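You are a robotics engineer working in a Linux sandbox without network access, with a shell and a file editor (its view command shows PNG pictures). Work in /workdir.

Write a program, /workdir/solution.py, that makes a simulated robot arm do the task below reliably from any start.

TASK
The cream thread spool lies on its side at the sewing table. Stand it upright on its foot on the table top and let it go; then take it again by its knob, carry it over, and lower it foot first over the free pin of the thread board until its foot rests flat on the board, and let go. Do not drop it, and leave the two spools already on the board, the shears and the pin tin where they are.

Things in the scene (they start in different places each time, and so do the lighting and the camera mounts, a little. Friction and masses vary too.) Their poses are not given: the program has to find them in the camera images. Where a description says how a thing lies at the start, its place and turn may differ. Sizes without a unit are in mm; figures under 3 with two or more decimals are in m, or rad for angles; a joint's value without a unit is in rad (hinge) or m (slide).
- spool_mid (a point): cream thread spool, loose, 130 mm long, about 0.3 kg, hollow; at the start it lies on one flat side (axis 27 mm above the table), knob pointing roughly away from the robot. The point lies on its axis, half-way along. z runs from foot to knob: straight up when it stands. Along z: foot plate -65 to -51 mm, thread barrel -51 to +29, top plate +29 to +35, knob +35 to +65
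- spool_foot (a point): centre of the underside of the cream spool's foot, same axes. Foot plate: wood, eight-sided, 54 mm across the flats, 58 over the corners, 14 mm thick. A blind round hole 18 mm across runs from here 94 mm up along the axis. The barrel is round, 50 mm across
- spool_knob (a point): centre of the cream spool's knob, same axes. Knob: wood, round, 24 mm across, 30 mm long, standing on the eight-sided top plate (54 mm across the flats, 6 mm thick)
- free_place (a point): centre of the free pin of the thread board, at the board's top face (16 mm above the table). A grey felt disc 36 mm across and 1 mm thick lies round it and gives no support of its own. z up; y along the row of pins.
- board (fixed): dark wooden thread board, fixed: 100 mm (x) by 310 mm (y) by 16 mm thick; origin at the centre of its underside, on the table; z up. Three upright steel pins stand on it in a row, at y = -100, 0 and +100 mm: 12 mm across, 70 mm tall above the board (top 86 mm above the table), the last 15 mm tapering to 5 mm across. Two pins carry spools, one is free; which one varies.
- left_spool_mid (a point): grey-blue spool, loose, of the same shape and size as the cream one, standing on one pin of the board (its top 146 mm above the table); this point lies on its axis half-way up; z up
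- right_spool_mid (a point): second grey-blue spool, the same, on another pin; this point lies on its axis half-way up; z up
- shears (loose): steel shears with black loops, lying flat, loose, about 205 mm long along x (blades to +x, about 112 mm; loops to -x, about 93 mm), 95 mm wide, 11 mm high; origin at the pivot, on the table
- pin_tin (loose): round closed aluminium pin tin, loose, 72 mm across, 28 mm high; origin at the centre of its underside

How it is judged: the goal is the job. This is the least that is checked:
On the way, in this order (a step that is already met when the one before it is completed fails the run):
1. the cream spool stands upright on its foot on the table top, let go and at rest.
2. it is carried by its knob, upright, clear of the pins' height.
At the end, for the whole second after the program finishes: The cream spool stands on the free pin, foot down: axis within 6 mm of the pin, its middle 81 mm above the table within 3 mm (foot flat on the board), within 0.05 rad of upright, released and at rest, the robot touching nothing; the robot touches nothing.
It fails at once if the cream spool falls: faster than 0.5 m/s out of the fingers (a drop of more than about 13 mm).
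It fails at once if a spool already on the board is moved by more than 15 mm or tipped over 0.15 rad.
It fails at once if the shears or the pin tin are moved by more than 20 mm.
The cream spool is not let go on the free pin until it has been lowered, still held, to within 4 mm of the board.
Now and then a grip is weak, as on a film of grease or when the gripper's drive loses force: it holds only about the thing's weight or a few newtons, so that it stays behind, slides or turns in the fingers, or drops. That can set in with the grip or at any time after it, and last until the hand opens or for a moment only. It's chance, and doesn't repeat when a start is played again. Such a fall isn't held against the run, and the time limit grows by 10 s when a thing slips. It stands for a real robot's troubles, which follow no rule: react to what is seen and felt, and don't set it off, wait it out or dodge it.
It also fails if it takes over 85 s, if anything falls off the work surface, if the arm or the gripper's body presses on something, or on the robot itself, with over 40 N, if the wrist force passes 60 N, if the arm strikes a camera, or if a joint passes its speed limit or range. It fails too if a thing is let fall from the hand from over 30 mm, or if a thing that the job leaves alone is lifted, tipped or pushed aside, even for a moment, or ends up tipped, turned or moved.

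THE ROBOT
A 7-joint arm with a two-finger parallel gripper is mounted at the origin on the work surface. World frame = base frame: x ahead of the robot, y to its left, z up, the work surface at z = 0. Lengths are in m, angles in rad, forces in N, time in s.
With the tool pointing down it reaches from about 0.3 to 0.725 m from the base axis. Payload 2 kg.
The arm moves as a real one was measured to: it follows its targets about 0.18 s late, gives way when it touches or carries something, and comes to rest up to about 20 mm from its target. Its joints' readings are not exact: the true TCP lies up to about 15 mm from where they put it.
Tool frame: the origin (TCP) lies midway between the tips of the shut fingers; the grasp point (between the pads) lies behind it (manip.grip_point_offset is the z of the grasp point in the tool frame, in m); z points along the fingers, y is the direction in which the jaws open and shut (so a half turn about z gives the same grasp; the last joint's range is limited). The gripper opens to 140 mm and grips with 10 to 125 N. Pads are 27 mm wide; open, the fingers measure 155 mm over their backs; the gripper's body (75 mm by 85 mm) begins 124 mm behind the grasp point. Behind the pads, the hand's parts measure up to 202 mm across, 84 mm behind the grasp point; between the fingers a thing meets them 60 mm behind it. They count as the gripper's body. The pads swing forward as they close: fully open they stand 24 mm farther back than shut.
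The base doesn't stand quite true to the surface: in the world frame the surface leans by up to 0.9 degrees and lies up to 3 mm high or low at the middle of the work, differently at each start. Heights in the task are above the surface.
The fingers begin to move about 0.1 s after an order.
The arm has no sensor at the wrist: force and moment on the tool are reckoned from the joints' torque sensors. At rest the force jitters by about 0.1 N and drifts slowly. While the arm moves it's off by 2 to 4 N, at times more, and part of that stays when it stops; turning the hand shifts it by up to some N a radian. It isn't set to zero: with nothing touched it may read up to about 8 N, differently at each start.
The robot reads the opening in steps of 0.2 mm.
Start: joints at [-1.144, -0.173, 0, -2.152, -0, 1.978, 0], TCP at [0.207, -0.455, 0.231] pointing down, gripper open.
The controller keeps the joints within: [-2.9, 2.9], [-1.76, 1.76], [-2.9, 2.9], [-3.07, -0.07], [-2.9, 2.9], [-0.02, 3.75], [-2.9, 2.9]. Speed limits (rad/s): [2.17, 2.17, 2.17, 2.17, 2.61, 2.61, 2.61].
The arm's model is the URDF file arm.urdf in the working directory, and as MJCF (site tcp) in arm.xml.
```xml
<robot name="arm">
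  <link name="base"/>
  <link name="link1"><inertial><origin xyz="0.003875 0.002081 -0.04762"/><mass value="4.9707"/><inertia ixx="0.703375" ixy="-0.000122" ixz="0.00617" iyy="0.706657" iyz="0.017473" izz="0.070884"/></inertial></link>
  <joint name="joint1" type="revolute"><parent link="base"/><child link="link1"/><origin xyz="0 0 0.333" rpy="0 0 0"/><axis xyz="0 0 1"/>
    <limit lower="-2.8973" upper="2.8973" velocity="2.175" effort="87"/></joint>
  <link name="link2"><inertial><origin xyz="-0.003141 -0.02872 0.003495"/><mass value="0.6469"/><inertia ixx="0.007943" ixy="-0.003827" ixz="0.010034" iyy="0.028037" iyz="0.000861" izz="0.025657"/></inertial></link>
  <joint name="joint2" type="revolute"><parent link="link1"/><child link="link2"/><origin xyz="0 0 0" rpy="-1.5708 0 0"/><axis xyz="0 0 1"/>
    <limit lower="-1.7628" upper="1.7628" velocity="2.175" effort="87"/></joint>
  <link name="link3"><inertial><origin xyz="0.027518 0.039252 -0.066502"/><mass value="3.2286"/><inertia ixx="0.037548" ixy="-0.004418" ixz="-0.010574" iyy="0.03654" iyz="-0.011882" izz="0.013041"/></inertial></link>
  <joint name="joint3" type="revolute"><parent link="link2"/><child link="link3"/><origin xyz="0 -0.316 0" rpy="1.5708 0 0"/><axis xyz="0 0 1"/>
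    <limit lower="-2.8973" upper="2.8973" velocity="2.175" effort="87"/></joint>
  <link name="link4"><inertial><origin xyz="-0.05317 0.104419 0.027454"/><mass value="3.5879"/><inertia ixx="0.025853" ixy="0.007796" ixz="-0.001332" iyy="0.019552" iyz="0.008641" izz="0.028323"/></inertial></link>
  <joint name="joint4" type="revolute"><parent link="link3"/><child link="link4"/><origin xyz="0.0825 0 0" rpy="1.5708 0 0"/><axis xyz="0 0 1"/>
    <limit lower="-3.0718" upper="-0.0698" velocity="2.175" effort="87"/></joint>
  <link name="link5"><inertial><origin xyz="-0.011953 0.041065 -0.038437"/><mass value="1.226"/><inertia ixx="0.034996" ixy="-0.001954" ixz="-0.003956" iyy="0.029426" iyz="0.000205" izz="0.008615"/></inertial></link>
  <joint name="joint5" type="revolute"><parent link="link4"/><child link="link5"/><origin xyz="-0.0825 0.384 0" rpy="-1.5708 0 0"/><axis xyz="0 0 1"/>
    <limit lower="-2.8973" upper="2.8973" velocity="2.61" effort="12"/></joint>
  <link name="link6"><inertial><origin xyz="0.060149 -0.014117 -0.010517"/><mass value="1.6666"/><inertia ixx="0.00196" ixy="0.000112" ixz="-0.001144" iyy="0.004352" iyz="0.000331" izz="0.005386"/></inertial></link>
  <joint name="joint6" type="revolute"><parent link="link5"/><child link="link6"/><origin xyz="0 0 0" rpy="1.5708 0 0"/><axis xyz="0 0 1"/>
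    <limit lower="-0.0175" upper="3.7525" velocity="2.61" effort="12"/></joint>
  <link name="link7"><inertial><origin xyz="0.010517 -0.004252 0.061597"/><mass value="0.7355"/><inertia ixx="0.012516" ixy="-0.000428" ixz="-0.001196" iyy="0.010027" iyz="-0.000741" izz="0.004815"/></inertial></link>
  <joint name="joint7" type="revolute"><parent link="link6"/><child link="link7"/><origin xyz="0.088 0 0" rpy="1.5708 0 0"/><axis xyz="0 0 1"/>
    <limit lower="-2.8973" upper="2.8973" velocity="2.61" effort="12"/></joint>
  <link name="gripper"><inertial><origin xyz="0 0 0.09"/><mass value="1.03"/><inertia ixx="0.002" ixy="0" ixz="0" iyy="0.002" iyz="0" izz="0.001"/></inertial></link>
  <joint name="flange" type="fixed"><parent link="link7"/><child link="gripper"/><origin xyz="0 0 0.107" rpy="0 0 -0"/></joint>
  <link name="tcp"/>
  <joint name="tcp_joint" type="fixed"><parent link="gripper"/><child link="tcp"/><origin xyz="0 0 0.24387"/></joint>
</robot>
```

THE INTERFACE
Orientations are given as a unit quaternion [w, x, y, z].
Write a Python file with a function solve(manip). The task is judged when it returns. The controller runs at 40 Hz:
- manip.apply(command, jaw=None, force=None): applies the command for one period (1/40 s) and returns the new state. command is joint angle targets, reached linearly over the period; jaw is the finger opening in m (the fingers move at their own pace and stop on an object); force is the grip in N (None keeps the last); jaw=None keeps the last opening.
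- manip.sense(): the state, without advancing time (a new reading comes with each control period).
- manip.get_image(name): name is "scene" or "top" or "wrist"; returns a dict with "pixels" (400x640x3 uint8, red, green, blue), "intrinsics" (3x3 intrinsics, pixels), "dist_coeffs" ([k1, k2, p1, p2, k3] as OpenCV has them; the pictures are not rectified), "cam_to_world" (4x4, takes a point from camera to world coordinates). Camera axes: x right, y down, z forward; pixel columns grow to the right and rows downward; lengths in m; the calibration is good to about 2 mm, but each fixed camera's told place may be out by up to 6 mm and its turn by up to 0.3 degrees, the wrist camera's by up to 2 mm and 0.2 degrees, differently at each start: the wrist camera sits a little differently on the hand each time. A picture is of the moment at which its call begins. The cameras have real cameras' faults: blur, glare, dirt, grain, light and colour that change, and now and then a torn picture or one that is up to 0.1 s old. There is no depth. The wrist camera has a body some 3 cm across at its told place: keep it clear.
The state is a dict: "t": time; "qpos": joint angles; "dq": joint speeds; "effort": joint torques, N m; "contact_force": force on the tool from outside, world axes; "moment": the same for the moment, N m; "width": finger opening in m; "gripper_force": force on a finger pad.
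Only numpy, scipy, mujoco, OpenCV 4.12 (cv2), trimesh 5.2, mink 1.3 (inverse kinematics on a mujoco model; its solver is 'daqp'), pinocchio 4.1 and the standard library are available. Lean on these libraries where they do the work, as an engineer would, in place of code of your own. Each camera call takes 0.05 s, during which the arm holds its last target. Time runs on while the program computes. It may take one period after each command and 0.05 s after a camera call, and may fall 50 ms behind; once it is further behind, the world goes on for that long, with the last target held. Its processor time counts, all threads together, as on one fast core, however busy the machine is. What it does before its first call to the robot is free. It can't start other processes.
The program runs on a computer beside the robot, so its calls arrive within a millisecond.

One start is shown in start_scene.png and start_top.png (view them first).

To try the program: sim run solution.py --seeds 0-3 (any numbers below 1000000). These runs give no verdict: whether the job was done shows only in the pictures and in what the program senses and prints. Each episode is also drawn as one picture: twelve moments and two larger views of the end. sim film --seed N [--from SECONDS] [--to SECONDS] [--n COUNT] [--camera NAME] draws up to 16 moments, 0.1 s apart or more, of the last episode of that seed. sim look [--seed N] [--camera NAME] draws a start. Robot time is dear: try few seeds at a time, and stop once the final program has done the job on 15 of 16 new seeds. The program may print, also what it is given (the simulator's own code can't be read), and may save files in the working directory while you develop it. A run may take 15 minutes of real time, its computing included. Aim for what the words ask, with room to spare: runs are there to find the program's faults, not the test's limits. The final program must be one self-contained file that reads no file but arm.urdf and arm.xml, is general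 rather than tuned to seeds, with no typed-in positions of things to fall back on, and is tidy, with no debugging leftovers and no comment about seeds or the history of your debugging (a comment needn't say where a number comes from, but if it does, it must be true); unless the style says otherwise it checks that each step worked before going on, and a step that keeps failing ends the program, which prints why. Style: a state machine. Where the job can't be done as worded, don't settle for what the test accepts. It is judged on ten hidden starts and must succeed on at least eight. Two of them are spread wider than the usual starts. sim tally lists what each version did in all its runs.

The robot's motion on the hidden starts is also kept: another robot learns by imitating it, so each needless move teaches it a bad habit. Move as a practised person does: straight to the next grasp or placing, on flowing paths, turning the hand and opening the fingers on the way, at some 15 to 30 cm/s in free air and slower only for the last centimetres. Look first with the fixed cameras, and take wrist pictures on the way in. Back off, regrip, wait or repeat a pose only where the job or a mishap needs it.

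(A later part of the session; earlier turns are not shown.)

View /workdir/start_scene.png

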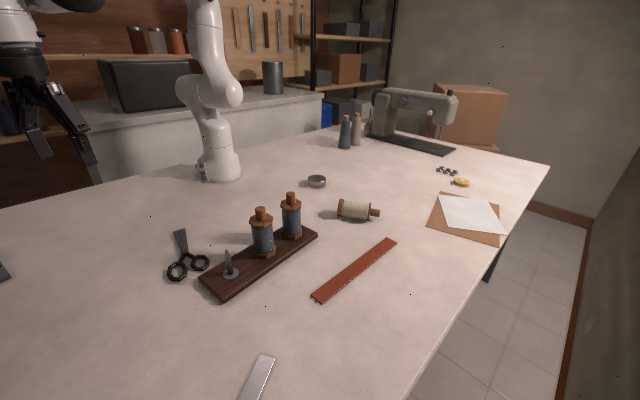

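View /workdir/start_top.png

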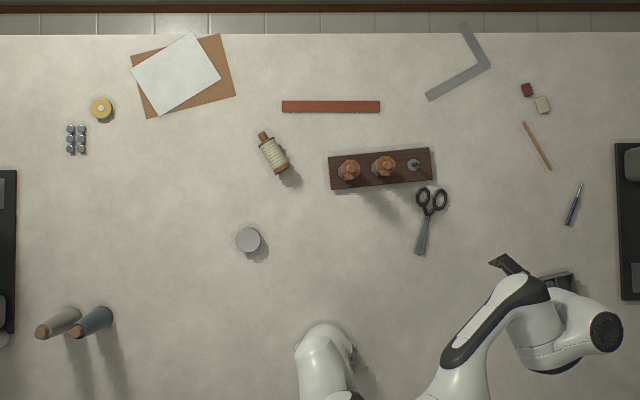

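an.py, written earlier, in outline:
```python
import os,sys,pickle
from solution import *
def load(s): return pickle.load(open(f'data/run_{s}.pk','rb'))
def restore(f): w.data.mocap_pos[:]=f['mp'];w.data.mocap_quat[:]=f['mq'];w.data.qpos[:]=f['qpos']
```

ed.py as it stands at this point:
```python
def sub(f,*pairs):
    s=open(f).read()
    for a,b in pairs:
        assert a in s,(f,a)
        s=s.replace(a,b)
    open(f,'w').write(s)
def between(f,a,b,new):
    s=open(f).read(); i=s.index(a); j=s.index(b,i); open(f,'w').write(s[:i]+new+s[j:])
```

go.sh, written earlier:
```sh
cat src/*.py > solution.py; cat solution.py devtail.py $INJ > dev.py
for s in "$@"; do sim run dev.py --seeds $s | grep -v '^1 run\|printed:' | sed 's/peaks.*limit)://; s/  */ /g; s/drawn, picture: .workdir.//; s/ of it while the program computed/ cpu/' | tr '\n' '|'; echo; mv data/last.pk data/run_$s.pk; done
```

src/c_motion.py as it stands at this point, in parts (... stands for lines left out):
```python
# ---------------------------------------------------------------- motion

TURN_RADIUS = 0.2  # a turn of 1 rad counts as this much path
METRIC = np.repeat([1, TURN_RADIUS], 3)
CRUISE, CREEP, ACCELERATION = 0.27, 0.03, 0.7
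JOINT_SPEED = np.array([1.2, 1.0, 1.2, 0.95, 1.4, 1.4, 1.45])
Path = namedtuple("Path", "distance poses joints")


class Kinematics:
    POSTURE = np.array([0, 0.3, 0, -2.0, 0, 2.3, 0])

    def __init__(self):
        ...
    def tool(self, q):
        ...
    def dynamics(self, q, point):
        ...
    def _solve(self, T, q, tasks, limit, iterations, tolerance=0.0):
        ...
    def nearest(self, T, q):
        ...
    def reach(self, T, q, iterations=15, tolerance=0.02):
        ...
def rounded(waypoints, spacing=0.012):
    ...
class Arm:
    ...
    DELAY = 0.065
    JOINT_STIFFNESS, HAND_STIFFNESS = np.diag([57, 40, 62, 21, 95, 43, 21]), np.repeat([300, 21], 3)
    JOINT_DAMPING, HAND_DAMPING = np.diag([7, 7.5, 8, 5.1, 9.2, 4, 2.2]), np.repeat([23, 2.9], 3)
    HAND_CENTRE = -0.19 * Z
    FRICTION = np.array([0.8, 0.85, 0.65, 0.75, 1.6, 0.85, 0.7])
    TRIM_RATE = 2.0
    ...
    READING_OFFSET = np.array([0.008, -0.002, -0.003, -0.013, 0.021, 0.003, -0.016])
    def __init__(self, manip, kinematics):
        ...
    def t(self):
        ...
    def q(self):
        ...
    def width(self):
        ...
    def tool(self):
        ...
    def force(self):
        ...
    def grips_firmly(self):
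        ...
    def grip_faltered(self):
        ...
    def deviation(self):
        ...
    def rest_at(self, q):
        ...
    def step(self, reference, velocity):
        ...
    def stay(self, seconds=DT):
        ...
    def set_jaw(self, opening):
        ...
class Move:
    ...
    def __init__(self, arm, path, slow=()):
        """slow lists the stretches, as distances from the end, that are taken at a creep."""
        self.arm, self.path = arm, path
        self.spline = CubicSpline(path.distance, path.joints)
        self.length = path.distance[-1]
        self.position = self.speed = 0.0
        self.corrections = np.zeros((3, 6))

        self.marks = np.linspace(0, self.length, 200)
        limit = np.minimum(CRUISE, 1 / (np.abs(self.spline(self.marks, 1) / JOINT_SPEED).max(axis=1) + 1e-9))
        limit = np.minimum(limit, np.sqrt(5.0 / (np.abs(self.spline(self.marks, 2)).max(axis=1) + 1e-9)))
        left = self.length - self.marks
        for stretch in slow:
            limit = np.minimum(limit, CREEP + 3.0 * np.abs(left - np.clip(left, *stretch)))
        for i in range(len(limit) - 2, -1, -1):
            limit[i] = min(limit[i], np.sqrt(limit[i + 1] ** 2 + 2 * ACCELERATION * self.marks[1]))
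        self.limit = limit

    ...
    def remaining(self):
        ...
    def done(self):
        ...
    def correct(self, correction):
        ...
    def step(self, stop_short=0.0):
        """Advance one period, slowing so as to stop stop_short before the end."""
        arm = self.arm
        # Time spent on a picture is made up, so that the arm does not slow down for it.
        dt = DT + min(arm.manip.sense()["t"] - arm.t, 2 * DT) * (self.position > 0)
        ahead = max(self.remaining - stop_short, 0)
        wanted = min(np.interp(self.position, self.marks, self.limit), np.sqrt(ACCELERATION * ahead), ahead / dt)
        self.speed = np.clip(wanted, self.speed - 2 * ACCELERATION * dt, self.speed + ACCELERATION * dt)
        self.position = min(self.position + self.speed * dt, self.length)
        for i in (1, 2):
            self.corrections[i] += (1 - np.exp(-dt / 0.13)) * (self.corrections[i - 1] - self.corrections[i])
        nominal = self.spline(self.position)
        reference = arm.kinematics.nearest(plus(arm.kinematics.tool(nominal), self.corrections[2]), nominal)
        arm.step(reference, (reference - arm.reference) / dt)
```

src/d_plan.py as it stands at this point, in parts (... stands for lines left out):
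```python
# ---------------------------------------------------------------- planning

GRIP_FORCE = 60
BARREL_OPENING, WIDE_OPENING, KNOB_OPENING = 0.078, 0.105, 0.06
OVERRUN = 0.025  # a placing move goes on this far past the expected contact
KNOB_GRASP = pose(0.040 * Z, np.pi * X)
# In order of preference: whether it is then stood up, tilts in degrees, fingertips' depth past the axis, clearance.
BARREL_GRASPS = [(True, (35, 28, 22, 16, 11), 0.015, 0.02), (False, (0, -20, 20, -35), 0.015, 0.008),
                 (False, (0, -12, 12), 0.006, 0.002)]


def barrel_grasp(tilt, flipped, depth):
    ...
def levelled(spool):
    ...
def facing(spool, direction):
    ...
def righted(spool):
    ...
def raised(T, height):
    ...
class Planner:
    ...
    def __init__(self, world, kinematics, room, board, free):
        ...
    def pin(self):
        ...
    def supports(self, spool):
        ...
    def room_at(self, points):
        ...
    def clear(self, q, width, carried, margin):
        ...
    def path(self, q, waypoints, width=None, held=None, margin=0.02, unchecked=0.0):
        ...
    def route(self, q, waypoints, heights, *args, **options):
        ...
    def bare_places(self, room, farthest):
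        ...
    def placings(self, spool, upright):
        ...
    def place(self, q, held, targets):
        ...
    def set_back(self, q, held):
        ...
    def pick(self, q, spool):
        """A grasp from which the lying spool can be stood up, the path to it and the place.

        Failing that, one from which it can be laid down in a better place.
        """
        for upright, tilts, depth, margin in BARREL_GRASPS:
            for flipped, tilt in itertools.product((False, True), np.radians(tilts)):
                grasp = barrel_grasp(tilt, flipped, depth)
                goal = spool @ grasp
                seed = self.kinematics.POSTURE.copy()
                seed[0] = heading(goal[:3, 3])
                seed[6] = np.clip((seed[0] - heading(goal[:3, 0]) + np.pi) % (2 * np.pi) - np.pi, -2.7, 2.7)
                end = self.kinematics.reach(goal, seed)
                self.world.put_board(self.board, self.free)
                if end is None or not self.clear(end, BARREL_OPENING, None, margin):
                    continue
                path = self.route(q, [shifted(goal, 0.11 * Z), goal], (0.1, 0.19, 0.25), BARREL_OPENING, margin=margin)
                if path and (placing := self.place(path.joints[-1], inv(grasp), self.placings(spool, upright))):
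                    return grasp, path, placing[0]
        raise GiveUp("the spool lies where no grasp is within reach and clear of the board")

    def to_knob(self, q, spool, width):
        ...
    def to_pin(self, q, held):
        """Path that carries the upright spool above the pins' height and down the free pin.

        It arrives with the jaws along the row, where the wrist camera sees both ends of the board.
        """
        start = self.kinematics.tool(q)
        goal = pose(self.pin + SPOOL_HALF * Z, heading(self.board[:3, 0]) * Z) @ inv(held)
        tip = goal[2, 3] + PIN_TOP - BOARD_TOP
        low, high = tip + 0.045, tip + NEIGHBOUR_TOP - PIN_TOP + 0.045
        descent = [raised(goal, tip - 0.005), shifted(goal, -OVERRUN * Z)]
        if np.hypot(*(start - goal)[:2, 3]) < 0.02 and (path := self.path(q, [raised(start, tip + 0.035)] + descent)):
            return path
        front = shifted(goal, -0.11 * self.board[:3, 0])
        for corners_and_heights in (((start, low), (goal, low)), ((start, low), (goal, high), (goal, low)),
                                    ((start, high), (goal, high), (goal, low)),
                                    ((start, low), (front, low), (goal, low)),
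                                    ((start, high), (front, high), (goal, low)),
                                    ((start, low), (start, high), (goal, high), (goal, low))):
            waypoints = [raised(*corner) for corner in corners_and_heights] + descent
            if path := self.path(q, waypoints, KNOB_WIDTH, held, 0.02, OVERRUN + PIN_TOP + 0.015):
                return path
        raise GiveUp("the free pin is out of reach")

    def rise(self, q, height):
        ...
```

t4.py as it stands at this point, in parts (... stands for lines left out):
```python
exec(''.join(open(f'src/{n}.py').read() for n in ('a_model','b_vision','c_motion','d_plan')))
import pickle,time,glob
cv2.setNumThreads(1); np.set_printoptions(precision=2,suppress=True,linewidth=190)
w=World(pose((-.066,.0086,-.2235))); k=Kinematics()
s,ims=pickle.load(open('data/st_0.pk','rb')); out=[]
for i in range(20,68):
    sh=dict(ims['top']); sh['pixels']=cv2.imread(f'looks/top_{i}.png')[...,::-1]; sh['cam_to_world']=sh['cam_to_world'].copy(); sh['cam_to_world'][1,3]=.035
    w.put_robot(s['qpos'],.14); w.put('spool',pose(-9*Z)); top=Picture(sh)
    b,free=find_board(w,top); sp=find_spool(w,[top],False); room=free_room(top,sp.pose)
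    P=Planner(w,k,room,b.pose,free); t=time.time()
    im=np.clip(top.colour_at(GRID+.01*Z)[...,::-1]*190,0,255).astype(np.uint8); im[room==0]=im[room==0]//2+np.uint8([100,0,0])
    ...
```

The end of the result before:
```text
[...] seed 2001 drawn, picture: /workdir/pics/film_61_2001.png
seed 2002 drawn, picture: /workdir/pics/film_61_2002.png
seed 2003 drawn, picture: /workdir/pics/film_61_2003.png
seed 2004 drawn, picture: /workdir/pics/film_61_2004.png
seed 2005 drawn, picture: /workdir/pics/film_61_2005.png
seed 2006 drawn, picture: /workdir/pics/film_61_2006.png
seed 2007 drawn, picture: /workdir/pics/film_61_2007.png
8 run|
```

```bash
cd /workdir; python an.py 106 m 13.6 15.2 6; echo "PIN_SEARCH[0]=(-0.013,0.012,0)" > inj2.py; INJ=inj2.py bash go.sh 107; md5sum solution.py; sim run solution.py --seeds 2008-2015 | sed 's/peaks.*limit)://; s/  */ /g' | grep -v 'printed\|s survey\|take_barrel$' | tr '\n' '|' | sed 's/|seed/\nseed/g'; python - <<'E'
import cv2,glob,numpy as np
o=[]
for s in range(2000,2016):
    im=cv2.imread(glob.glob(f'pics/film_*_{s}.png')[0]); c=np.hstack([cv2.resize(im[480:640,940:1140],(375,300)),im[675:975,40:560]]); cv2.putText(c,str(s),(5,20),0,.7,(0,0,255),2); o.append(c)
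cv2.imwrite('m.png',np.vstack([np.hstack(o[i:i+2]) for i in range(0,16,2)]))
E
```

View /workdir/m.png

```text
13.62 [ 469.6 -314.7  196.7] v40 [-0.7  0.5 -0.8] 0.2° [-1.7 -1.8  0.3] 20.7 59
13.77 [ 469.6 -314.1  191.1] v36 [-0.5  0.6 -1. ] 0.2° [-1.7 -1.6  0.8] 20.7 59
13.92 [ 470.4 -314.5  188.5] v7 [ 0.3 -0.   1.6] 0.1° [-2.5 -1.4  3.4] 20.7 59
14.07 [ 470.9 -315.   187.8] v7 [ 0.8 -0.4  6.2] 0.2° [-2.9 -0.4  7.5] 20.7 60
14.22 [ 469.  -316.3  179.9] v100 [-1.1 -1.6  5.6] 0.2° [-3.9 -3.   0.7] 20.7 59
14.37 [ 467.2 -318.1  162.1] v138 [-2.9 -3.4 -0.4] 0.3° [-2.6 -3.1  0.3] 20.7 59
14.52 [ 467.6 -318.1  141. ] v126 [-2.3 -3.6 -4.1] 0.3° [-3.8 -3.3 -0.3] 20.7 59
14.67 [ 467.7 -318.   128.8] v43 [-2.  -3.6 -3.6] 0.3° [-2.9 -4.5  0.6] 20.7 59
14.82 [ 467.6 -317.9  125.3] v12 [-2.5 -3.3 -1. ] 0.3° [-2.2 -5.9  0.9] 20.7 59
14.97 [ 467.5 -317.8  123.3] v19 [-2.7 -3.1  0.8] 0.2° [-2.3 -5.4  1.4] 20.7 59
15.12 [ 467.5 -317.8  119.6] v6 [-2.7 -3.1  1.3] 0.2° [-7.9 -4.1 14.5] 20.7 61
seed 107: ran (25.17 s, 0.12 s cpu)| {'wrist_N': 8.85, 'joint_speed': 0.66}| 0.0 s survey| 0.0 s take_barrel| 3.5 s put_down| 6.1 s put down with its middle at 67 mm| 6.5 s take_knob| 8.5 s thread_on_pin| 11.8 s thread_on_pin did not work: the spool stopped 70 mm above the board| 11.8 s recover| 12.0 s thread_on_pin| 16.6 s thread_on_pin did not work: the spool cannot be lined up with the pin| 16.6 s recover| 16.8 s thread_on_pin| 22.7 s the foot met the board +0.8 mm from the height seen| 22.7 s release| Done: the cream spool stands on the free pin.|seed 107 pics/film_62_107.png|
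2dab8d0fc664a2de2e210a9809d58d99  solution.py
seed 2008: ran (16.22 s, 0.1 s of it while the program computed)| {'wrist_N': 6.08, 'joint_speed': 0.66}| 3.2 s put_down| 6.5 s put down with its middle at 62 mm| 6.9 s take_knob| 9.1 s thread_on_pin| 13.8 s the foot met the board +0.1 mm from the height seen| 13.8 s release| Done: the cream spool stands on the free pin.
seed 2009: ran (19.7 s, 0.45 s of it while the program computed)| {'wrist_N': 7.28, 'joint_speed': 0.68}| 2.9 s put_down| 6.0 s put down with its middle at 65 mm| 6.3 s take_knob| 8.5 s thread_on_pin| 8.6 s the grip faltered| 8.8 s thread_on_pin did not work: the grip went weak| 8.8 s recover| 9.0 s find_again| 10.1 s take_knob| 11.2 s take_knob did not work: the fingers closed to 36 mm, not 24 mm| 11.2 s recover| 11.4 s find_again| 12.4 s take_knob| 13.4 s thread_on_pin| 17.3 s the foot met the board -2.9 mm from the height seen| 17.3 s release| Done: the cream spool stands on the free pin.
seed 2010: ran (17.53 s, 0.11 s of it while the program computed)| {'wrist_N': 23.19, 'joint_speed': 0.67}| 4.5 s put_down| 8.1 s put down with its middle at 69 mm| 8.5 s take_knob| 10.6 s thread_on_pin| 15.1 s the foot met the board +0.2 mm from the height seen| 15.1 s release| Done: the cream spool stands on the free pin.
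seed 2011: ran (2.11 s, 0.31 s of it while the program computed)| {'wrist_N': 0.06, 'joint_speed': 0.0}| Giving up: survey was tried 5 times; the last trouble: the cream spool is not seen
seed 2012: ran (15.74 s, 0.12 s of it while the program computed)| {'wrist_N': 4.73, 'joint_speed': 0.66}| 3.8 s put_down| 7.4 s put down with its middle at 66 mm| 7.8 s take_knob| 9.9 s thread_on_pin| 13.3 s the foot met the board +0.1 mm from the height seen| 13.3 s release| Done: the cream spool stands on the free pin.
seed 2013: ran (25.17 s, 0.92 s of it while the program computed)| {'wrist_N': 2.48, 'joint_speed': 0.46}| 6.8 s take_barrel did not work: the spool is not seen there| 6.8 s recover| 7.0 s find_again| 10.8 s take_barrel did not work: the spool is not seen there| 10.8 s recover| 11.1 s find_again| 14.9 s take_barrel did not work: the spool is not seen there| 14.9 s recover| 15.1 s find_again| 18.9 s take_barrel did not work: the spool is not seen there| 18.9 s recover| 19.1 s find_again| 23.0 s take_barrel did not work: the spool is not seen there| 23.0 s recover| 23.2 s find_again| Giving up: take_barrel was tried 5 times; the last trouble: the spool is not seen there
seed 2014: ran (15.95 s, 0.2 s of it while the program computed)| {'wrist_N': 5.15, 'joint_speed': 0.66}| 3.6 s put_down| 6.8 s put down with its middle at 62 mm| 7.2 s take_knob| 9.2 s thread_on_pin| 13.5 s the foot met the board +3.6 mm from the height seen| 13.5 s release| Done: the cream spool stands on the free pin.
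seed 2015: ran (17.82 s, 0.15 s of it while the program computed)| {'wrist_N': 4.87, 'joint_speed': 0.66}| 4.8 s put_down| 8.4 s put down with its middle at 60 mm| 8.7 s take_knob| 10.9 s thread_on_pin| 15.4 s the foot met the board +1.8 mm from the height seen| 15.4 s release| Done: the cream spool stands on the free pin.
seed 2008 drawn, picture: /workdir/pics/film_70_2008.png
seed 2009 drawn, picture: /workdir/pics/film_70_2009.png
seed 2010 drawn, picture: /workdir/pics/film_70_2010.png
seed 2012 drawn, picture: /workdir/pics/film_70_2012.png
seed 2013 drawn, picture: /workdir/pics/film_70_2013.png
seed 2014 drawn, picture: /workdir/pics/film_70_2014.png
seed 2015 drawn, picture: /workdir/pics/film_70_2015.png|8 run|
Traceback (most recent call last):
  File "<stdin>", line 4, in <module>
IndexError: list index out of range
```

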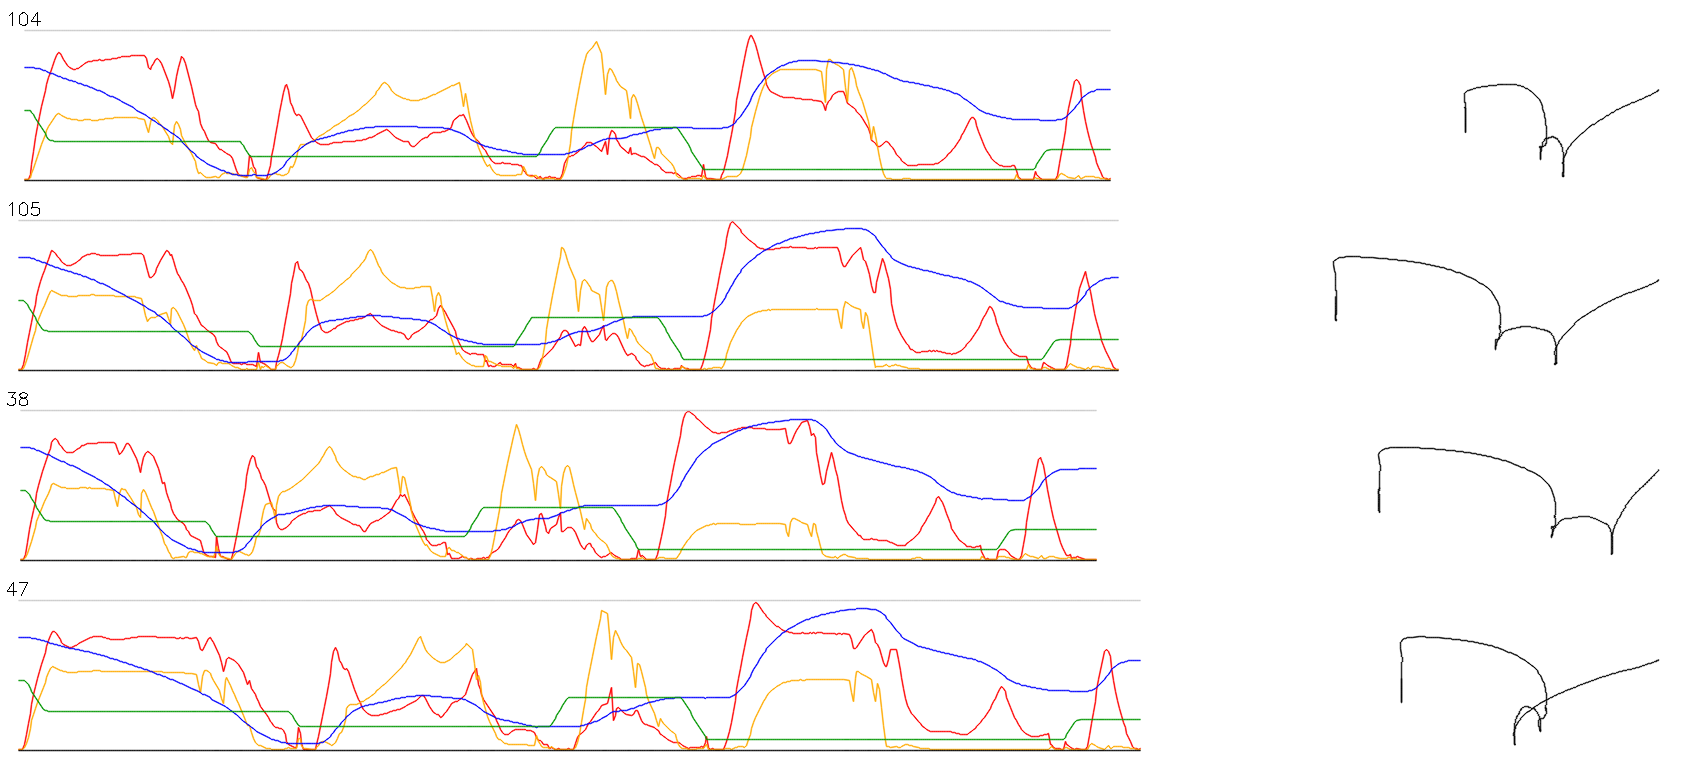

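```bash
cd /workdir; echo "MAX_TRIES=1" > inj2.py; INJ=inj2.py bash go.sh 2011 2013 2010; python an.py 2011 f 0 1 | cut -c1-80; python an.py 2013 f 0 5 | cut -c1-100; python an.py 107 f 12 19 | grep -v None;  python an.py 107 m 12 17 16; python - <<'E'
from an import *
a=load(2011)['ims'];b=load(2013)['ims'];c=load(107)['ims']; near=lambda L,t:min(L,key=lambda x:abs(x[1]['t']-t))
cv2.imwrite('m.png',np.vstack([np.hstack([x[2]['pixels'][...,::-1] for x in r]) for r in ((a[0],a[1],near(c,14)),(b[0],b[1],near(b,5)))]))
L=load(2010); F=np.array([x[1]['contact_force'] for x in L['steps']]); i=np.argmax(np.linalg.norm(F-F[0],axis=1)); print(L['steps'][i][1]['t'],F[i]-F[0])
E
```

View /workdir/m.png

```text
seed 2011: ran (1.49 s, 0.09 s cpu)| {'wrist_N': 0.06, 'joint_speed': 0.0}| 0.0 s survey| 0.0 s survey did not work: the cream spool is not seen| Giving up: survey was tried 1 times; the last trouble: the cream spool is not seen|
seed 2013: ran (9.06 s, 0.31 s cpu)| {'wrist_N': 2.44, 'joint_speed': 0.46}| 0.0 s survey| 0.0 s take_barrel| 6.8 s take_barrel did not work: the spool is not seen there| 6.8 s recover| 7.0 s find_again| Giving up: take_barrel was tried 1 times; the last trouble: the spool is not seen there|seed 2013 pics/film_72_2013.png|
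seed 2010: ran (17.53 s, 0.11 s cpu)| {'wrist_N': 23.19, 'joint_speed': 0.67}| 0.0 s survey| 0.0 s take_barrel| 4.5 s put_down| 8.1 s put down with its middle at 69 mm| 8.5 s take_knob| 10.6 s thread_on_pin| 15.1 s the foot met the board +0.2 mm from the height seen| 15.1 s release| Done: the cream spool stands on the free pin.|seed 2010 pics/film_73_2010.png|
0.00 top 2 q0.99 [ 555.5 -164.1   -0.1] [ 0.  -0.  57.3]
0.05 scene 2 q0.92 [ 558.8 -158.4   -1.2] [-0.2 -0.3 57.3]
0.00 top None q0.29 [758.8 321.2  27.3] [-19.4  53.9   0.6] | hand [-460.7 -816.
0.00 top None q0.25 [863.5 303.9  27.2] [-54.2 -18.6  -0.1] | hand [-400.5 -904.
0.00 top None q0.24 [823.5 297.   26.8] [-55.6 -14.   -0. ] | hand [-411.3 -865.
0.05 scene None q0.22 [834.4 253.9  25.2] [-57.2   3.4  -0.5] | hand [-367.6 -85
0.05 scene None q0.26 [833.2 280.6  28.1] [57.3 -1.9 -0.1] | hand [-392.4 -866.9
0.05 scene None q0.46 [777.2 313.5  28.9] [-16.1  55.   -0.4] | hand [-445.9 -83
0.00 top 0 q0.99 [ 493.7 -300.8    0. ] [ 0.2  0.1 57.3]
0.05 scene 0 q0.98 [ 495.9 -297.7    0.6] [ 0.   0.  57.3]
0.00 top None q1.00 [483.2 305.2  25.5] [27.6 50.2 -0.4] | hand [-563.5 -560.6  216.6] [-33.7 -46.3 
0.00 top None q0.70 [472.4 285.7  26.7] [-28.1 -49.9   0.5] | hand [-550.5 -542.6  215. ] [33.2 46.7
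0.00 top None q0.24 [862.6 301.9  27.2] [-53.4 -20.7   0.1] | hand [-399.1 -902.5  220.1] [-4.  57.1
3.24 wrist None q0.00 [483.2 305.2  27. ] [27.6 50.2  0. ] | hand [158.1 -92.3  -0.7] [ 44.6 -22.2 -
3.24 wrist None q0.00 [483.2 305.2  27. ] [27.6 50.2  0. ] | hand [158.1 -92.3  -0.7] [ 44.6 -22.2 -
3.54 wrist None q0.90 [480.9 310.   27. ] [27.3 50.4 -0.3] | hand [111.7 -42.1   5. ] [ 46.9 -12.7 -
3.87 wrist None q0.36 [481.7 308.4  21. ] [27.8 50.1  0.7] | hand [54.1 -5.4 16.4] [ 46.7  -2.6 -33.
3.87 wrist None q0.26 [482.3 308.5  17.4] [28.5 49.7  1.1] | hand [56.4 -5.  19.2] [ 46.6  -1.8 -33.
4.19 wrist None q0.47 [481.8 309.1  31.2] [27.6 50.2 -0. ] | hand [14.2  1.6 -9.9] [ 46.5   0.5 -33.
4.19 wrist None q0.47 [481.9 309.2  31.2] [27.6 50.2  0. ] | hand [14.2  1.7 -9.9] [ 46.5   0.5 -33.
4.52 wrist None q0.45 [482.1 309.3  29.7] [27.3 50.4  0. ] | hand [ 11.3   2.6 -14.1] [ 46.5   0.3 -
4.52 wrist None q0.43 [482.  309.2  29.7] [27.3 50.4  0. ] | hand [ 11.3   2.6 -14.1] [ 46.5   0.3 -
4.84 wrist None q0.45 [482.  309.3  31.5] [27.3 50.4  0.2] | hand [ 10.    1.8 -16.6] [ 46.4   0.2 -
4.84 wrist None q0.43 [482.  309.3  31.5] [27.3 50.4  0.2] | hand [ 10.    1.8 -16.6] [ 46.4   0.2 -
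12.07 wrist 1 q0.91 [476.  115.1  -2.3] [-0.1  0.2 57.3]
12.32 wrist 1 q0.90 [476.4 115.2  -2.1] [-0.1  0.2 57.3]
12.64 wrist 1 q0.93 [476.2 115.3  -2.1] [-0.1  0.2 57.3]
12.94 wrist 1 q0.88 [476.2 115.   -2.2] [-0.1  0.2 57.3]
13.27 wrist 1 q0.90 [476.4 115.   -2.2] [-0.1  0.2 57.3]
13.57 wrist 1 q0.90 [476.5 114.9  -2.3] [-0.1  0.3 57.3]
13.89 wrist 1 q0.90 [476.5 115.   -2.2] [-0.1  0.2 57.3]
14.19 wrist 1 q0.90 [476.4 115.1  -2.2] [-0.1  0.3 57.3]
14.52 wrist 1 q0.90 [476.2 115.   -2.1] [-0.1  0.2 57.3]
14.82 wrist 1 q0.92 [476.3 115.   -2. ] [-0.1  0.2 57.3]
15.14 wrist 1 q0.90 [476.4 115.   -2.1] [-0.1  0.2 57.3]
15.44 wrist 1 q0.90 [476.3 115.   -2. ] [-0.1  0.2 57.3]
15.77 wrist 1 q0.93 [476.3 115.1  -2. ] [-0.1  0.2 57.3]
16.07 wrist 1 q0.91 [476.3 115.1  -2. ] [-0.1  0.2 57.3]
16.37 wrist 1 q0.89 [476.4 115.   -2. ] [-0.1  0.2 57.3]
16.82 wrist 1 q0.89 [476.4 115.   -2.1] [-0.1  0.2 57.3]
17.07 wrist 1 q0.92 [476.6 115.1  -2.3] [-0.1  0.2 57.3]
17.37 wrist 1 q0.93 [476.4 115.1  -2.1] [-0.1  0.2 57.3]
17.69 wrist 1 q0.90 [476.3 115.   -2. ] [-0.1  0.2 57.3]
17.99 wrist 1 q0.88 [476.5 115.   -2.1] [-0.1  0.2 57.3]
18.32 wrist 1 q0.89 [476.3 115.1  -2.3] [-0.1  0.2 57.3]
18.62 wrist 1 q0.91 [476.3 115.1  -2.1] [-0.1  0.2 57.3]
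18.94 wrist 1 q0.91 [476.6 115.   -2.3] [-0.1  0.2 57.3]
12.02 [466.3 126.9 190.9] v1 [ 0.7  0.5 -0. ] 0.2° [-0.4  0.6  7. ] 20.7 59
12.57 [466.6 125.  213.6] v144 [-4.4  0.4 -8.7] 1.1° [-0.4  0.8  0.4] 20.7 59
13.07 [472.8 117.4 196.5] v8 [-0.2 -2.1 -1.7] 0.1° [ 0.3  1.  -2.4] 20.7 59
13.52 [473.4 119.1 197.8] v5 [ 0.5  0.3 -0.5] 0.2° [ 0.2  0.8 -2. ] 20.7 59
14.02 [473.4 118.5 198.3] v2 [ 0.4 -0.2  0.1] 0.2° [ 0.6  0.9 -1.7] 20.7 59
14.47 [473.2 118.6 198.3] v1 [-0.  -0.1  0.1] 0.1° [ 0.7  0.9 -1.7] 20.7 59
14.97 [473.  118.8 198.3] v1 [-0.1  0.   0. ] 0.0° [ 0.6  1.2 -1.4] 20.7 59
15.42 [473.  118.8 198.3] v0 [-0.   0.1 -0. ] 0.0° [ 0.9  0.9 -1.7] 20.7 59
15.92 [473.  118.8 198.3] v0 [-0.  0. -0.] 0.0° [ 0.9  1.2 -1.6] 20.7 59
16.37 [473.  118.8 198.4] v0 [-0.  0.  0.] 0.0° [ 0.7  1.1 -1.6] 20.7 59
16.92 [473.  118.8 198.4] v1 [-0.  0.  0.] 0.0° [ 0.9  1.1 -1.7] 20.7 59
2.9083 [ 2.  18.3 48. ]
```

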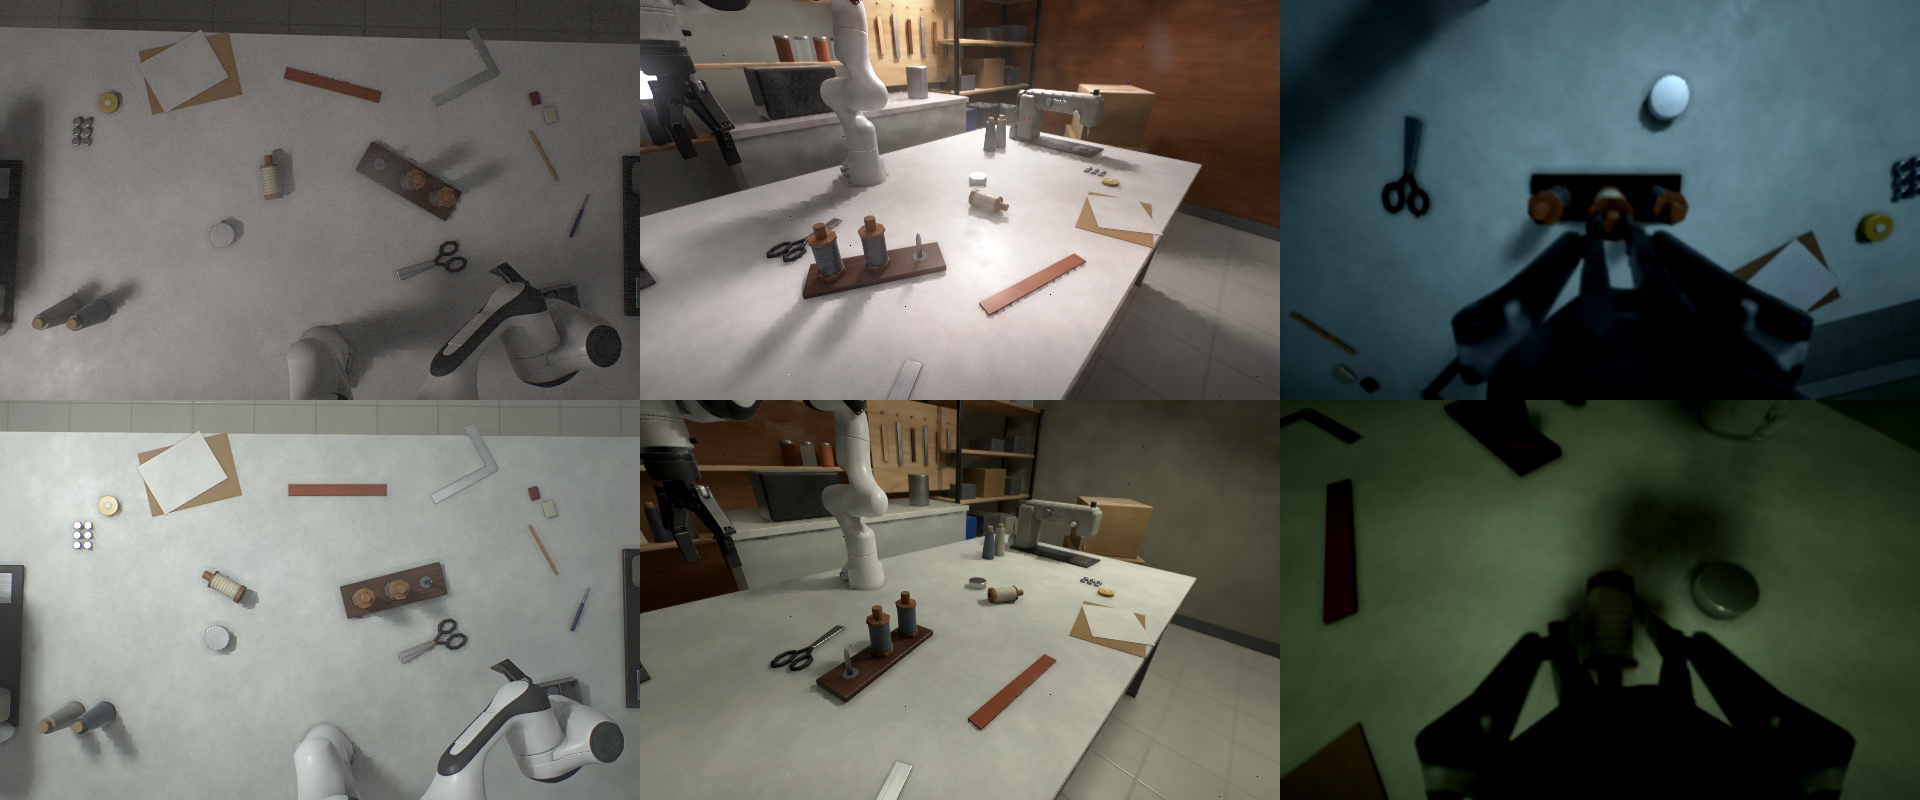

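```bash
cd /workdir; python an.py 2010 m 2.7 3.1 2; python an.py 2010 f 0 .2 | cut -c1-70; python an.py 2010 f 12 14 | grep -v None; sim film --seed 2010 --from 2.5 --to 3.2 --n 8; python - <<'E'
from an import *
L=load(2010); fb=[f for f in L['fits'] if f['free'] is not None]; P=Planner(w,k,None,fb[-1]['pose'],fb[-1]['free'])
for c,s,*_ in L['steps']:
    if 2.8<s['t']<3.0:
        w.put_board(P.board,P.free);w.put_robot(s['qpos']+Arm.READING_OFFSET,s['width']);w.update();print(s['t'],min((round(w.gap(a,b),3),w.names[a],w.names[b]) for a in P.bulk+P.pads for b in P.tall+P.flat))
E
cp $(ls -t pics/part*2010* | head -1) m.png
```

View /workdir/m.png

```text
2.71 [ 567.4 -169.8   57.4] v272 [-19.8   4.2 -13.8] 3.1° [-0.5  0.2  1.2] 78.0 0
2.81 [ 560.7 -164.8   30.9] v280 [-35.8   2.8 -26.9] 5.8° [-3.1 -0.8  1.3] 78.0 0
2.86 [ 557.8 -162.8   16.6] v309 [-42.2   2.2 -33.6] 6.9° [2.5 0.1 1.7] 78.0 0
2.91 [ 558.6 -163.     6.6] v44 [-44.2   0.3 -35.7] 7.4° [ 0.1 20.4 47.7] 78.0 34
2.96 [ 565.1 -161.6   11. ] v335 [-39.3   1.5 -23.8] 6.8° [-4.5  1.4 -4.9] 78.0 0
3.01 [ 582.9 -161.8   16. ] v387 [-21.8   1.6 -13.6] 4.0° [-2.7  2.3 -1.5] 78.0 0
0.00 top 1 q1.00 [538.2 238.8   0.1] [ 0.1  0.1 57.3]
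0.05 scene 1 q0.97 [548.4 231.5  -1.6] [-0.2  0.  57.3]
0.00 top None q1.00 [ 613.5 -154.2   26.3] [52.4 23.3  0.2] | hand [ -
0.00 top None q0.55 [ 593.3 -163.8   27.2] [-52.7 -22.5   0.3] | hand 
0.00 top None q0.56 [ 589.5 -159.1   27.4] [-56.9  -6.8   0.2] | hand 
12.28 wrist 1 q0.96 [544.9 236.   -1.4] [-0.   0.1 57.3]
12.61 wrist 1 q0.93 [544.2 236.   -0.7] [ 0.3 -0.1 57.3]
12.91 wrist 1 q0.90 [544.2 236.1  -0.7] [ 0.   0.1 57.3]
picture: /workdir/pics/part_1_2010.png
2.8083 (0.1, ['camera', 'robot', '9'], ['board', 'board', '28'])
2.8333 (0.1, ['camera', 'robot', '9'], ['board', 'board', '28'])
2.8583 (0.1, ['camera', 'robot', '9'], ['board', 'board', '28'])
2.8833 (0.1, ['camera', 'robot', '9'], ['board', 'board', '28'])
2.9083 (0.1, ['camera', 'robot', '9'], ['board', 'board', '28'])
2.9333 (0.1, ['camera', 'robot', '9'], ['board', 'board', '28'])
2.9583 (0.1, ['camera', 'robot', '9'], ['board', 'board', '28'])
2.9833 (0.1, ['camera', 'robot', '9'], ['board', 'board', '28'])
```

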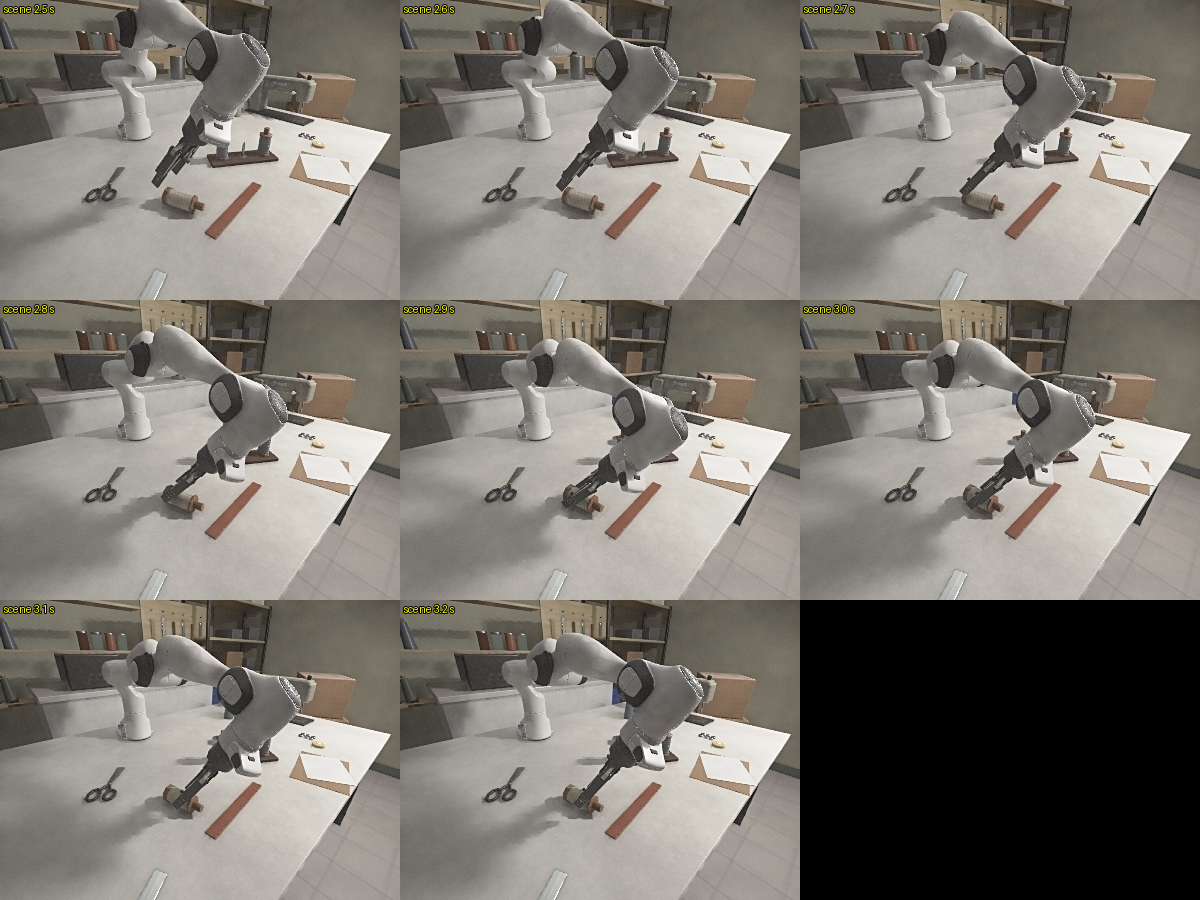

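```bash
cd /workdir; cat > ld.py <<'E'
from an import *
np.set_printoptions(precision=2)
for s in sys.argv[1:]:
    S=load(s)['steps']; lead=np.array([c-st['qpos'] for c,st,*_ in S]); dev=np.array([np.linalg.norm((k.tool(st['qpos']+Arm.READING_OFFSET)-k.tool(ex))[:3,3]) for c,st,r,ex,tr in S]); i=dev.argmax()
    print(s,abs(lead).max(0),'dev %.0f mm at %.1f'%(dev[i]*1e3,S[i][1]['t']))
E
python ld.py 2010 100 101 102 103 104 105 106 38 47 2 5 9 11; python - <<'E'
from an import *
np.set_printoptions(precision=2)
S=[x for x in load(2010)['steps'] if 2.0<x[1]['t']<3.1]
for a,(c,s,ref,ex,tr) in list(zip(S,S[1:]))[::2]: print('%.2f'%s['t'],(c-s['qpos'])[1::2],'vref',((ref-a[2])/(s['t']-a[1]['t']))[1::2],s['dq'][1::2],(ex-s['qpos']-Arm.READING_OFFSET)[1::2],ref[3].round(2))
E
for s in $(seq 300 419); do for c in top; do mv $(sim look --seed $s --camera $c | cut -d' ' -f2) looks/${c}_$s.png; done; done
```

```text
2010 [0.11 0.32 0.06 0.6  0.27 0.2  0.32] dev 57 mm at 2.9
100 [0.17 0.3  0.08 0.37 0.29 0.19 0.36] dev 8 mm at 4.0
101 [0.15 0.32 0.04 0.36 0.29 0.22 0.37] dev 9 mm at 4.9
102 [0.15 0.29 0.03 0.36 0.29 0.21 0.36] dev 7 mm at 3.6
103 [0.14 0.3  0.04 0.36 0.3  0.22 0.38] dev 9 mm at 4.7
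104 [0.15 0.31 0.08 0.36 0.23 0.21 0.3 ] dev 8 mm at 7.8
105 [0.13 0.3  0.04 0.34 0.26 0.2  0.32] dev 9 mm at 6.7
106 [0.13 0.27 0.04 0.34 0.27 0.2  0.32] dev 7 mm at 14.1
38 [0.16 0.27 0.04 0.34 0.26 0.21 0.31] dev 6 mm at 7.1
47 [0.15 0.29 0.04 0.35 0.26 0.2  0.3 ] dev 5 mm at 7.8
2 [0.14 0.28 0.06 0.36 0.17 0.23 0.34] dev 9 mm at 4.3
5 [0.19 0.29 0.05 0.36 0.29 0.24 0.34] dev 8 mm at 7.7
9 [0.18 0.29 0.07 0.36 0.29 0.21 0.34] dev 11 mm at 8.7
11 [0.17 0.28 0.06 0.36 0.29 0.24 0.34] dev 9 mm at 8.2
2.03 [ 0.17  0.24 -0.11] vref [ 0.68  0.8  -0.35] [ 0.66  0.76 -0.34] [-0. -0. -0.] -1.51
2.13 [ 0.19  0.26 -0.12] vref [ 0.71  0.86 -0.37] [ 0.7   0.83 -0.35] [-0. -0. -0.] -1.43
2.18 [ 0.2   0.28 -0.12] vref [ 0.75  0.92 -0.38] [ 0.64  0.74 -0.29] [-0. -0.  0.] -1.38
2.23 [ 0.2   0.29 -0.13] vref [ 0.77  0.96 -0.39] [ 0.72  0.89 -0.38] [-0. -0. -0.] -1.33
2.28 [ 0.19  0.28 -0.12] vref [ 0.75  0.94 -0.37] [ 0.78  0.99 -0.41] [ 0. -0. -0.] -1.29
2.33 [ 0.18  0.28 -0.12] vref [ 0.72  0.93 -0.36] [ 0.79  1.01 -0.41] [ 0. -0. -0.] -1.24
2.38 [ 0.18  0.26 -0.11] vref [ 0.69  0.89 -0.34] [ 0.76  0.98 -0.39] [ 0. -0. -0.] -1.2
2.48 [ 0.25  0.39 -0.15] vref [ 0.89  1.23 -0.48] [ 0.66  0.84 -0.32] [-0. -0.  0.] -1.07
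2.53 [ 0.27  0.42 -0.16] vref [ 0.92  1.29 -0.49] [ 0.75  0.97 -0.5 ] [ 0. -0.  0.] -1.01
2.58 [ 0.28  0.44 -0.16] vref [ 0.95  1.35 -0.5 ] [ 0.93  1.12 -0.63] [0.   0.01 0.  ] -0.94
2.63 [ 0.28  0.47 -0.15] vref [ 0.98  1.41 -0.52] [ 1.02  1.15 -0.58] [0.   0.03 0.  ] -0.87
2.68 [ 0.3   0.51 -0.15] vref [ 1.02  1.48 -0.54] [ 1.08  1.14 -0.55] [0.   0.04 0.  ] -0.8
2.78 [ 0.32  0.6  -0.15] vref [ 1.1   1.6  -0.55] [ 1.15  1.16 -0.72] [-0.    0.08  0.  ] -0.64
2.83 [ 0.02  0.19 -0.01] vref [0.34 0.3  0.06] [ 1.1   1.11 -0.34] [-0.01  0.1   0.01] -0.6
2.88 [-0.01  0.15  0.03] vref [0.16 0.02 0.16] [ 1.09  1.19 -0.38] [-0.01  0.12  0.  ] -0.6
2.93 [-0.01  0.13  0.05] vref [0.13 0.01 0.13] [ 0.27  0.83 -0.13] [-0.02  0.08  0.03] -0.6
2.98 [-0.01  0.11  0.05] vref [0.11 0.   0.11] [-0.05  0.53  0.48] [-0.02  0.04  0.03] -0.6
3.08 [0.01 0.07 0.02] vref [ 0.1 -0.   0.1] [-0.13  0.41  0.19] [-0.01 -0.01  0.01] -0.6
```

```bash
cd /workdir; python - <<'E'
from ed import *
sub('src/c_motion.py',("[1.2, 1.0, 1.2, 0.95, 1.4, 1.4, 1.45]","[1.2, 0.95, 1.2, 0.85, 1.4, 1.4, 1.45]"),
("        self.speed = np.clip(","        if self.haste > 1:\n            wanted = min(wanted, self.speed / self.haste)\n        self.speed = np.clip("),
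("        self.position = self.speed = 0.0\n","        self.position = self.speed = self.haste = 0.0\n"),
("        arm.step(reference, (reference - arm.reference) / dt)\n","""        # A correction can ask more of a joint than was planned, and a hurried arm leaves its path.
        velocity = (reference - arm.reference) / dt
        self.haste = np.abs(velocity / (1.1 * JOINT_SPEED)).max()
        velocity /= max(self.haste, 1)
        arm.step(arm.reference + dt * velocity, velocity)
"""))
sub('src/d_plan.py',("""                path = self.route(q, [shifted(goal, 0.11""","""                if upright and self.kinematics.reach(shifted(goal, SPARE_REACH * unit(goal[:3, 3])), end) is None:
                    continue
                path = self.route(q, [shifted(goal, 0.11"""),("KNOB_GRASP = ","SPARE_REACH = 0.01  # kept in hand for the wrist pictures' corrections\nKNOB_GRASP = "),
("""        if np.hypot(*(start - goal)[:2, 3]) < 0.02 and (path := self.path(q, [raised(start, tip + 0.035)] + descent)):
            return path
""","""        if np.hypot(*(start - goal)[:2, 3]) < 0.02:
            if path := self.path(q, [raised(start, tip + 0.02), raised(goal, tip + 0.03)] + descent):
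                return path
"""))
E
bash go.sh; cat > t11.py <<'E'
from an import *
import glob,time
np.set_printoptions(precision=2); cv2.setNumThreads(1)
s,ims=pickle.load(open('data/st_0.pk','rb')); rng=np.random.default_rng(0)
def hazy(sh,h): p=sh['pixels'].astype(float); return dict(sh,pixels=np.uint8(np.clip(p*(1-h)+h*np.median(p[150:300,200:440],axis=(0,1))+rng.normal(0,3*(h>0),p.shape),0,255)))
for h in (0,.4):
    bad=[];t=time.time()
    for f in sorted(glob.glob('looks/top*')):
        sh=dict(ims['top']); sh['pixels']=cv2.imread(f)[...,::-1]; w.put_board(pose(-9*Z),0); w.put_robot(s['qpos'],.14)
        r=find_spool(w,Picture(hazy(sh,h)),False)
        if r.quality<.8 or r.pose[0,2]<.1: bad.append((f[10:-4],round(float(r.quality),2)))
    print('looks',h,bad,(time.time()-t)/168); bad=[]
    for f in sorted(glob.glob('data/run_*')):
        L=pickle.load(open(f,'rb'))['ims'][:2]; w.put('spool',pose(-9*Z)); P=[Picture(hazy(x[2],h)) for x in L]; b,free=find_board(w,*P); w.put_board(b.pose,free); r=[find_spool(w,p,False).quality for p in P]
        if min(*r,b.quality)<.8: bad.append((f[9:-3],np.array([b.quality]+r)))
    print('runs',h,bad)
E
python t11.py
```

```text
looks 0 [('320', 0.36), ('334', 0.31), ('348', 0.33), ('357', 0.32), ('367', 0.74), ('386', 0.3), ('411', 0.32)] 0.10222337359473818
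runs 0 [('2011', array([0.96, 0.29, 0.46]))]
looks 0.4 [('20', 0.2), ('21', 0.3), ('22', 0.28), ('23', 0.26), ('24', 0.28), ('25', 0.29), ('26', 0.26), ('27', 0.27), ('28', 0.25), ('29', 0.25), ('300', 0.25), ('301', 0.15), ('302', 0.24), ('303', 0.33), ('304', 0.24), ('305', 0.21), ('306', 0.27), ('307', 0.35), ('308', 0.14), ('309', 0.15), ('31', 0.38), ('311', 0.23), ('312', 0.26), ('313', 0.24), ('314', 0.17), ('315', 0.29), ('316', 0.22), ('319', 0.25), ('32', 0.29), ('320', 0.15), ('321', 0.18), ('322', 0.25), ('323', 0.22), ('324', 0.22), ('325', 0.22), ('326', 0.26), ('327', 0.34), ('328', 0.36), ('329', 0.2), ('33', 0.29), ('330', 0.25), ('331', 0.16), ('332', 0.24), ('333', 0.21), ('334', 0.27), ('335', 0.24), ('337', 0.29), ('338', 0.28), ('339', 0.17), ('34', 0.21), ('340', 0.16), ('342', 0.28), ('343', 0.29), ('344', 0.16), ('345', 0.13), ('346', 0.24), ('347', 0.23), ('348', 0.26), ('349', 0.38), ('35', 0.32), ('350', 0.26), ('351', 0.25), ('352', 0.23), ('353', 0.22), ('354', 0.25), ('355', 0.26), ('356', 0.25), ('357', 0.21), ('358', 0.55), ('359', 0.14), ('360', 0.25), ('361', 0.32), ('362', 0.25), ('363', 0.23), ('364', 0.21), ('365', 0.31), ('366', 0.4), ('367', 0.26), ('368', 0.39), ('369', 0.33), ('37', 0.37), ('370', 0.24), ('372', 0.38), ('373', 0.26), ('374', 0.15), ('375', 0.23), ('376', 0.26), ('377', 0.24), ('378', 0.25), ('379', 0.18), ('38', 0.29), ('380', 0.25), ('381', 0.28), ('382', 0.25), ('383', 0.28), ('384', 0.3), ('385', 0.28), ('386', 0.23), ('388', 0.17), ('389', 0.26), ('39', 0.15), ('390', 0.26), ('391', 0.29), ('392', 0.17), ('393', 0.24), ('394', 0.29), ('396', 0.14), ('397', 0.17), ('398', 0.29), ('399', 0.25), ('40', 0.24), ('400', 0.24), ('401', 0.29), ('402', 0.33), ('403', 0.31), ('404', 0.24), ('405', 0.31), ('406', 0.55), ('407', 0.26), ('408', 0.26), ('409', 0.25), ('41', 0.36), ('410', 0.15), ('411', 0.24), ('412', 0.28), ('414', 0.26), ('415', 0.31), ('416', 0.26), ('417', 0.25), ('418', 0.22), ('419', 0.3), ('42',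 0.22), ('43', 0.32), ('44', 0.26), ('46', 0.4), ('47', 0.29), ('48', 0.15), ('49', 0.3), ('50', 0.25), ('52', 0.28), ('53', 0.26), ('54', 0.25), ('55', 0.3), ('56', 0.3), ('57', 0.24), ('58', 0.29), ('59', 0.29), ('60', 0.24), ('61', 0.34), ('62', 0.25), ('63', 0.14), ('64', 0.32), ('65', 0.22), ('66', 0.31), ('67', 0.14)] 0.0999726482800075
runs 0.4 [('0', array([0.96, 0.3 , 0.98])), ('1', array([0.97, 0.27, 0.72])), ('10', array([0.99, 0.26, 0.99])), ('100', array([0.87, 0.14, 0.89])), ('101', array([0.97, 0.17, 0.81])), ('103', array([0.97, 0.23, 0.97])), ('104', array([0.93, 0.29, 0.9 ])), ('105', array([0.99, 0.29, 0.98])), ('106', array([0.98, 0.32, 0.7 ])), ('107', array([0.93, 0.28, 0.98])), ('11', array([0.97, 0.22, 0.93])), ('12', array([0.95, 0.97, 0.26])), ('13', array([0.95, 0.13, 0.24])), ('2010', array([0.98, 0.28, 0.88])), ('2011', array([0.92, 0.26, 0.28])), ('2013', array([0.98, 0.28, 0.72])), ('22', array([0.95, 0.17, 0.21])), ('3', array([0.95, 0.13, 0.9 ])), ('36', array([0.98, 0.97, 0.76])), ('38', array([0.94, 0.23, 0.92])), ('39', array([0.93, 0.15, 0.96])), ('4', array([0.94, 0.27, 0.95])), ('47', array([0.85, 0.34, 0.98])), ('5', array([0.94, 0.25, 0.72])), ('6', array([0.94, 1.  , 0.32])), ('63', array([0.96, 0.21, 0.97])), ('7', array([0.96, 0.2 , 0.22])), ('8', array([0.87, 0.33, 0.97])), ('9', array([0.98, 0.26, 0.89]))]
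```

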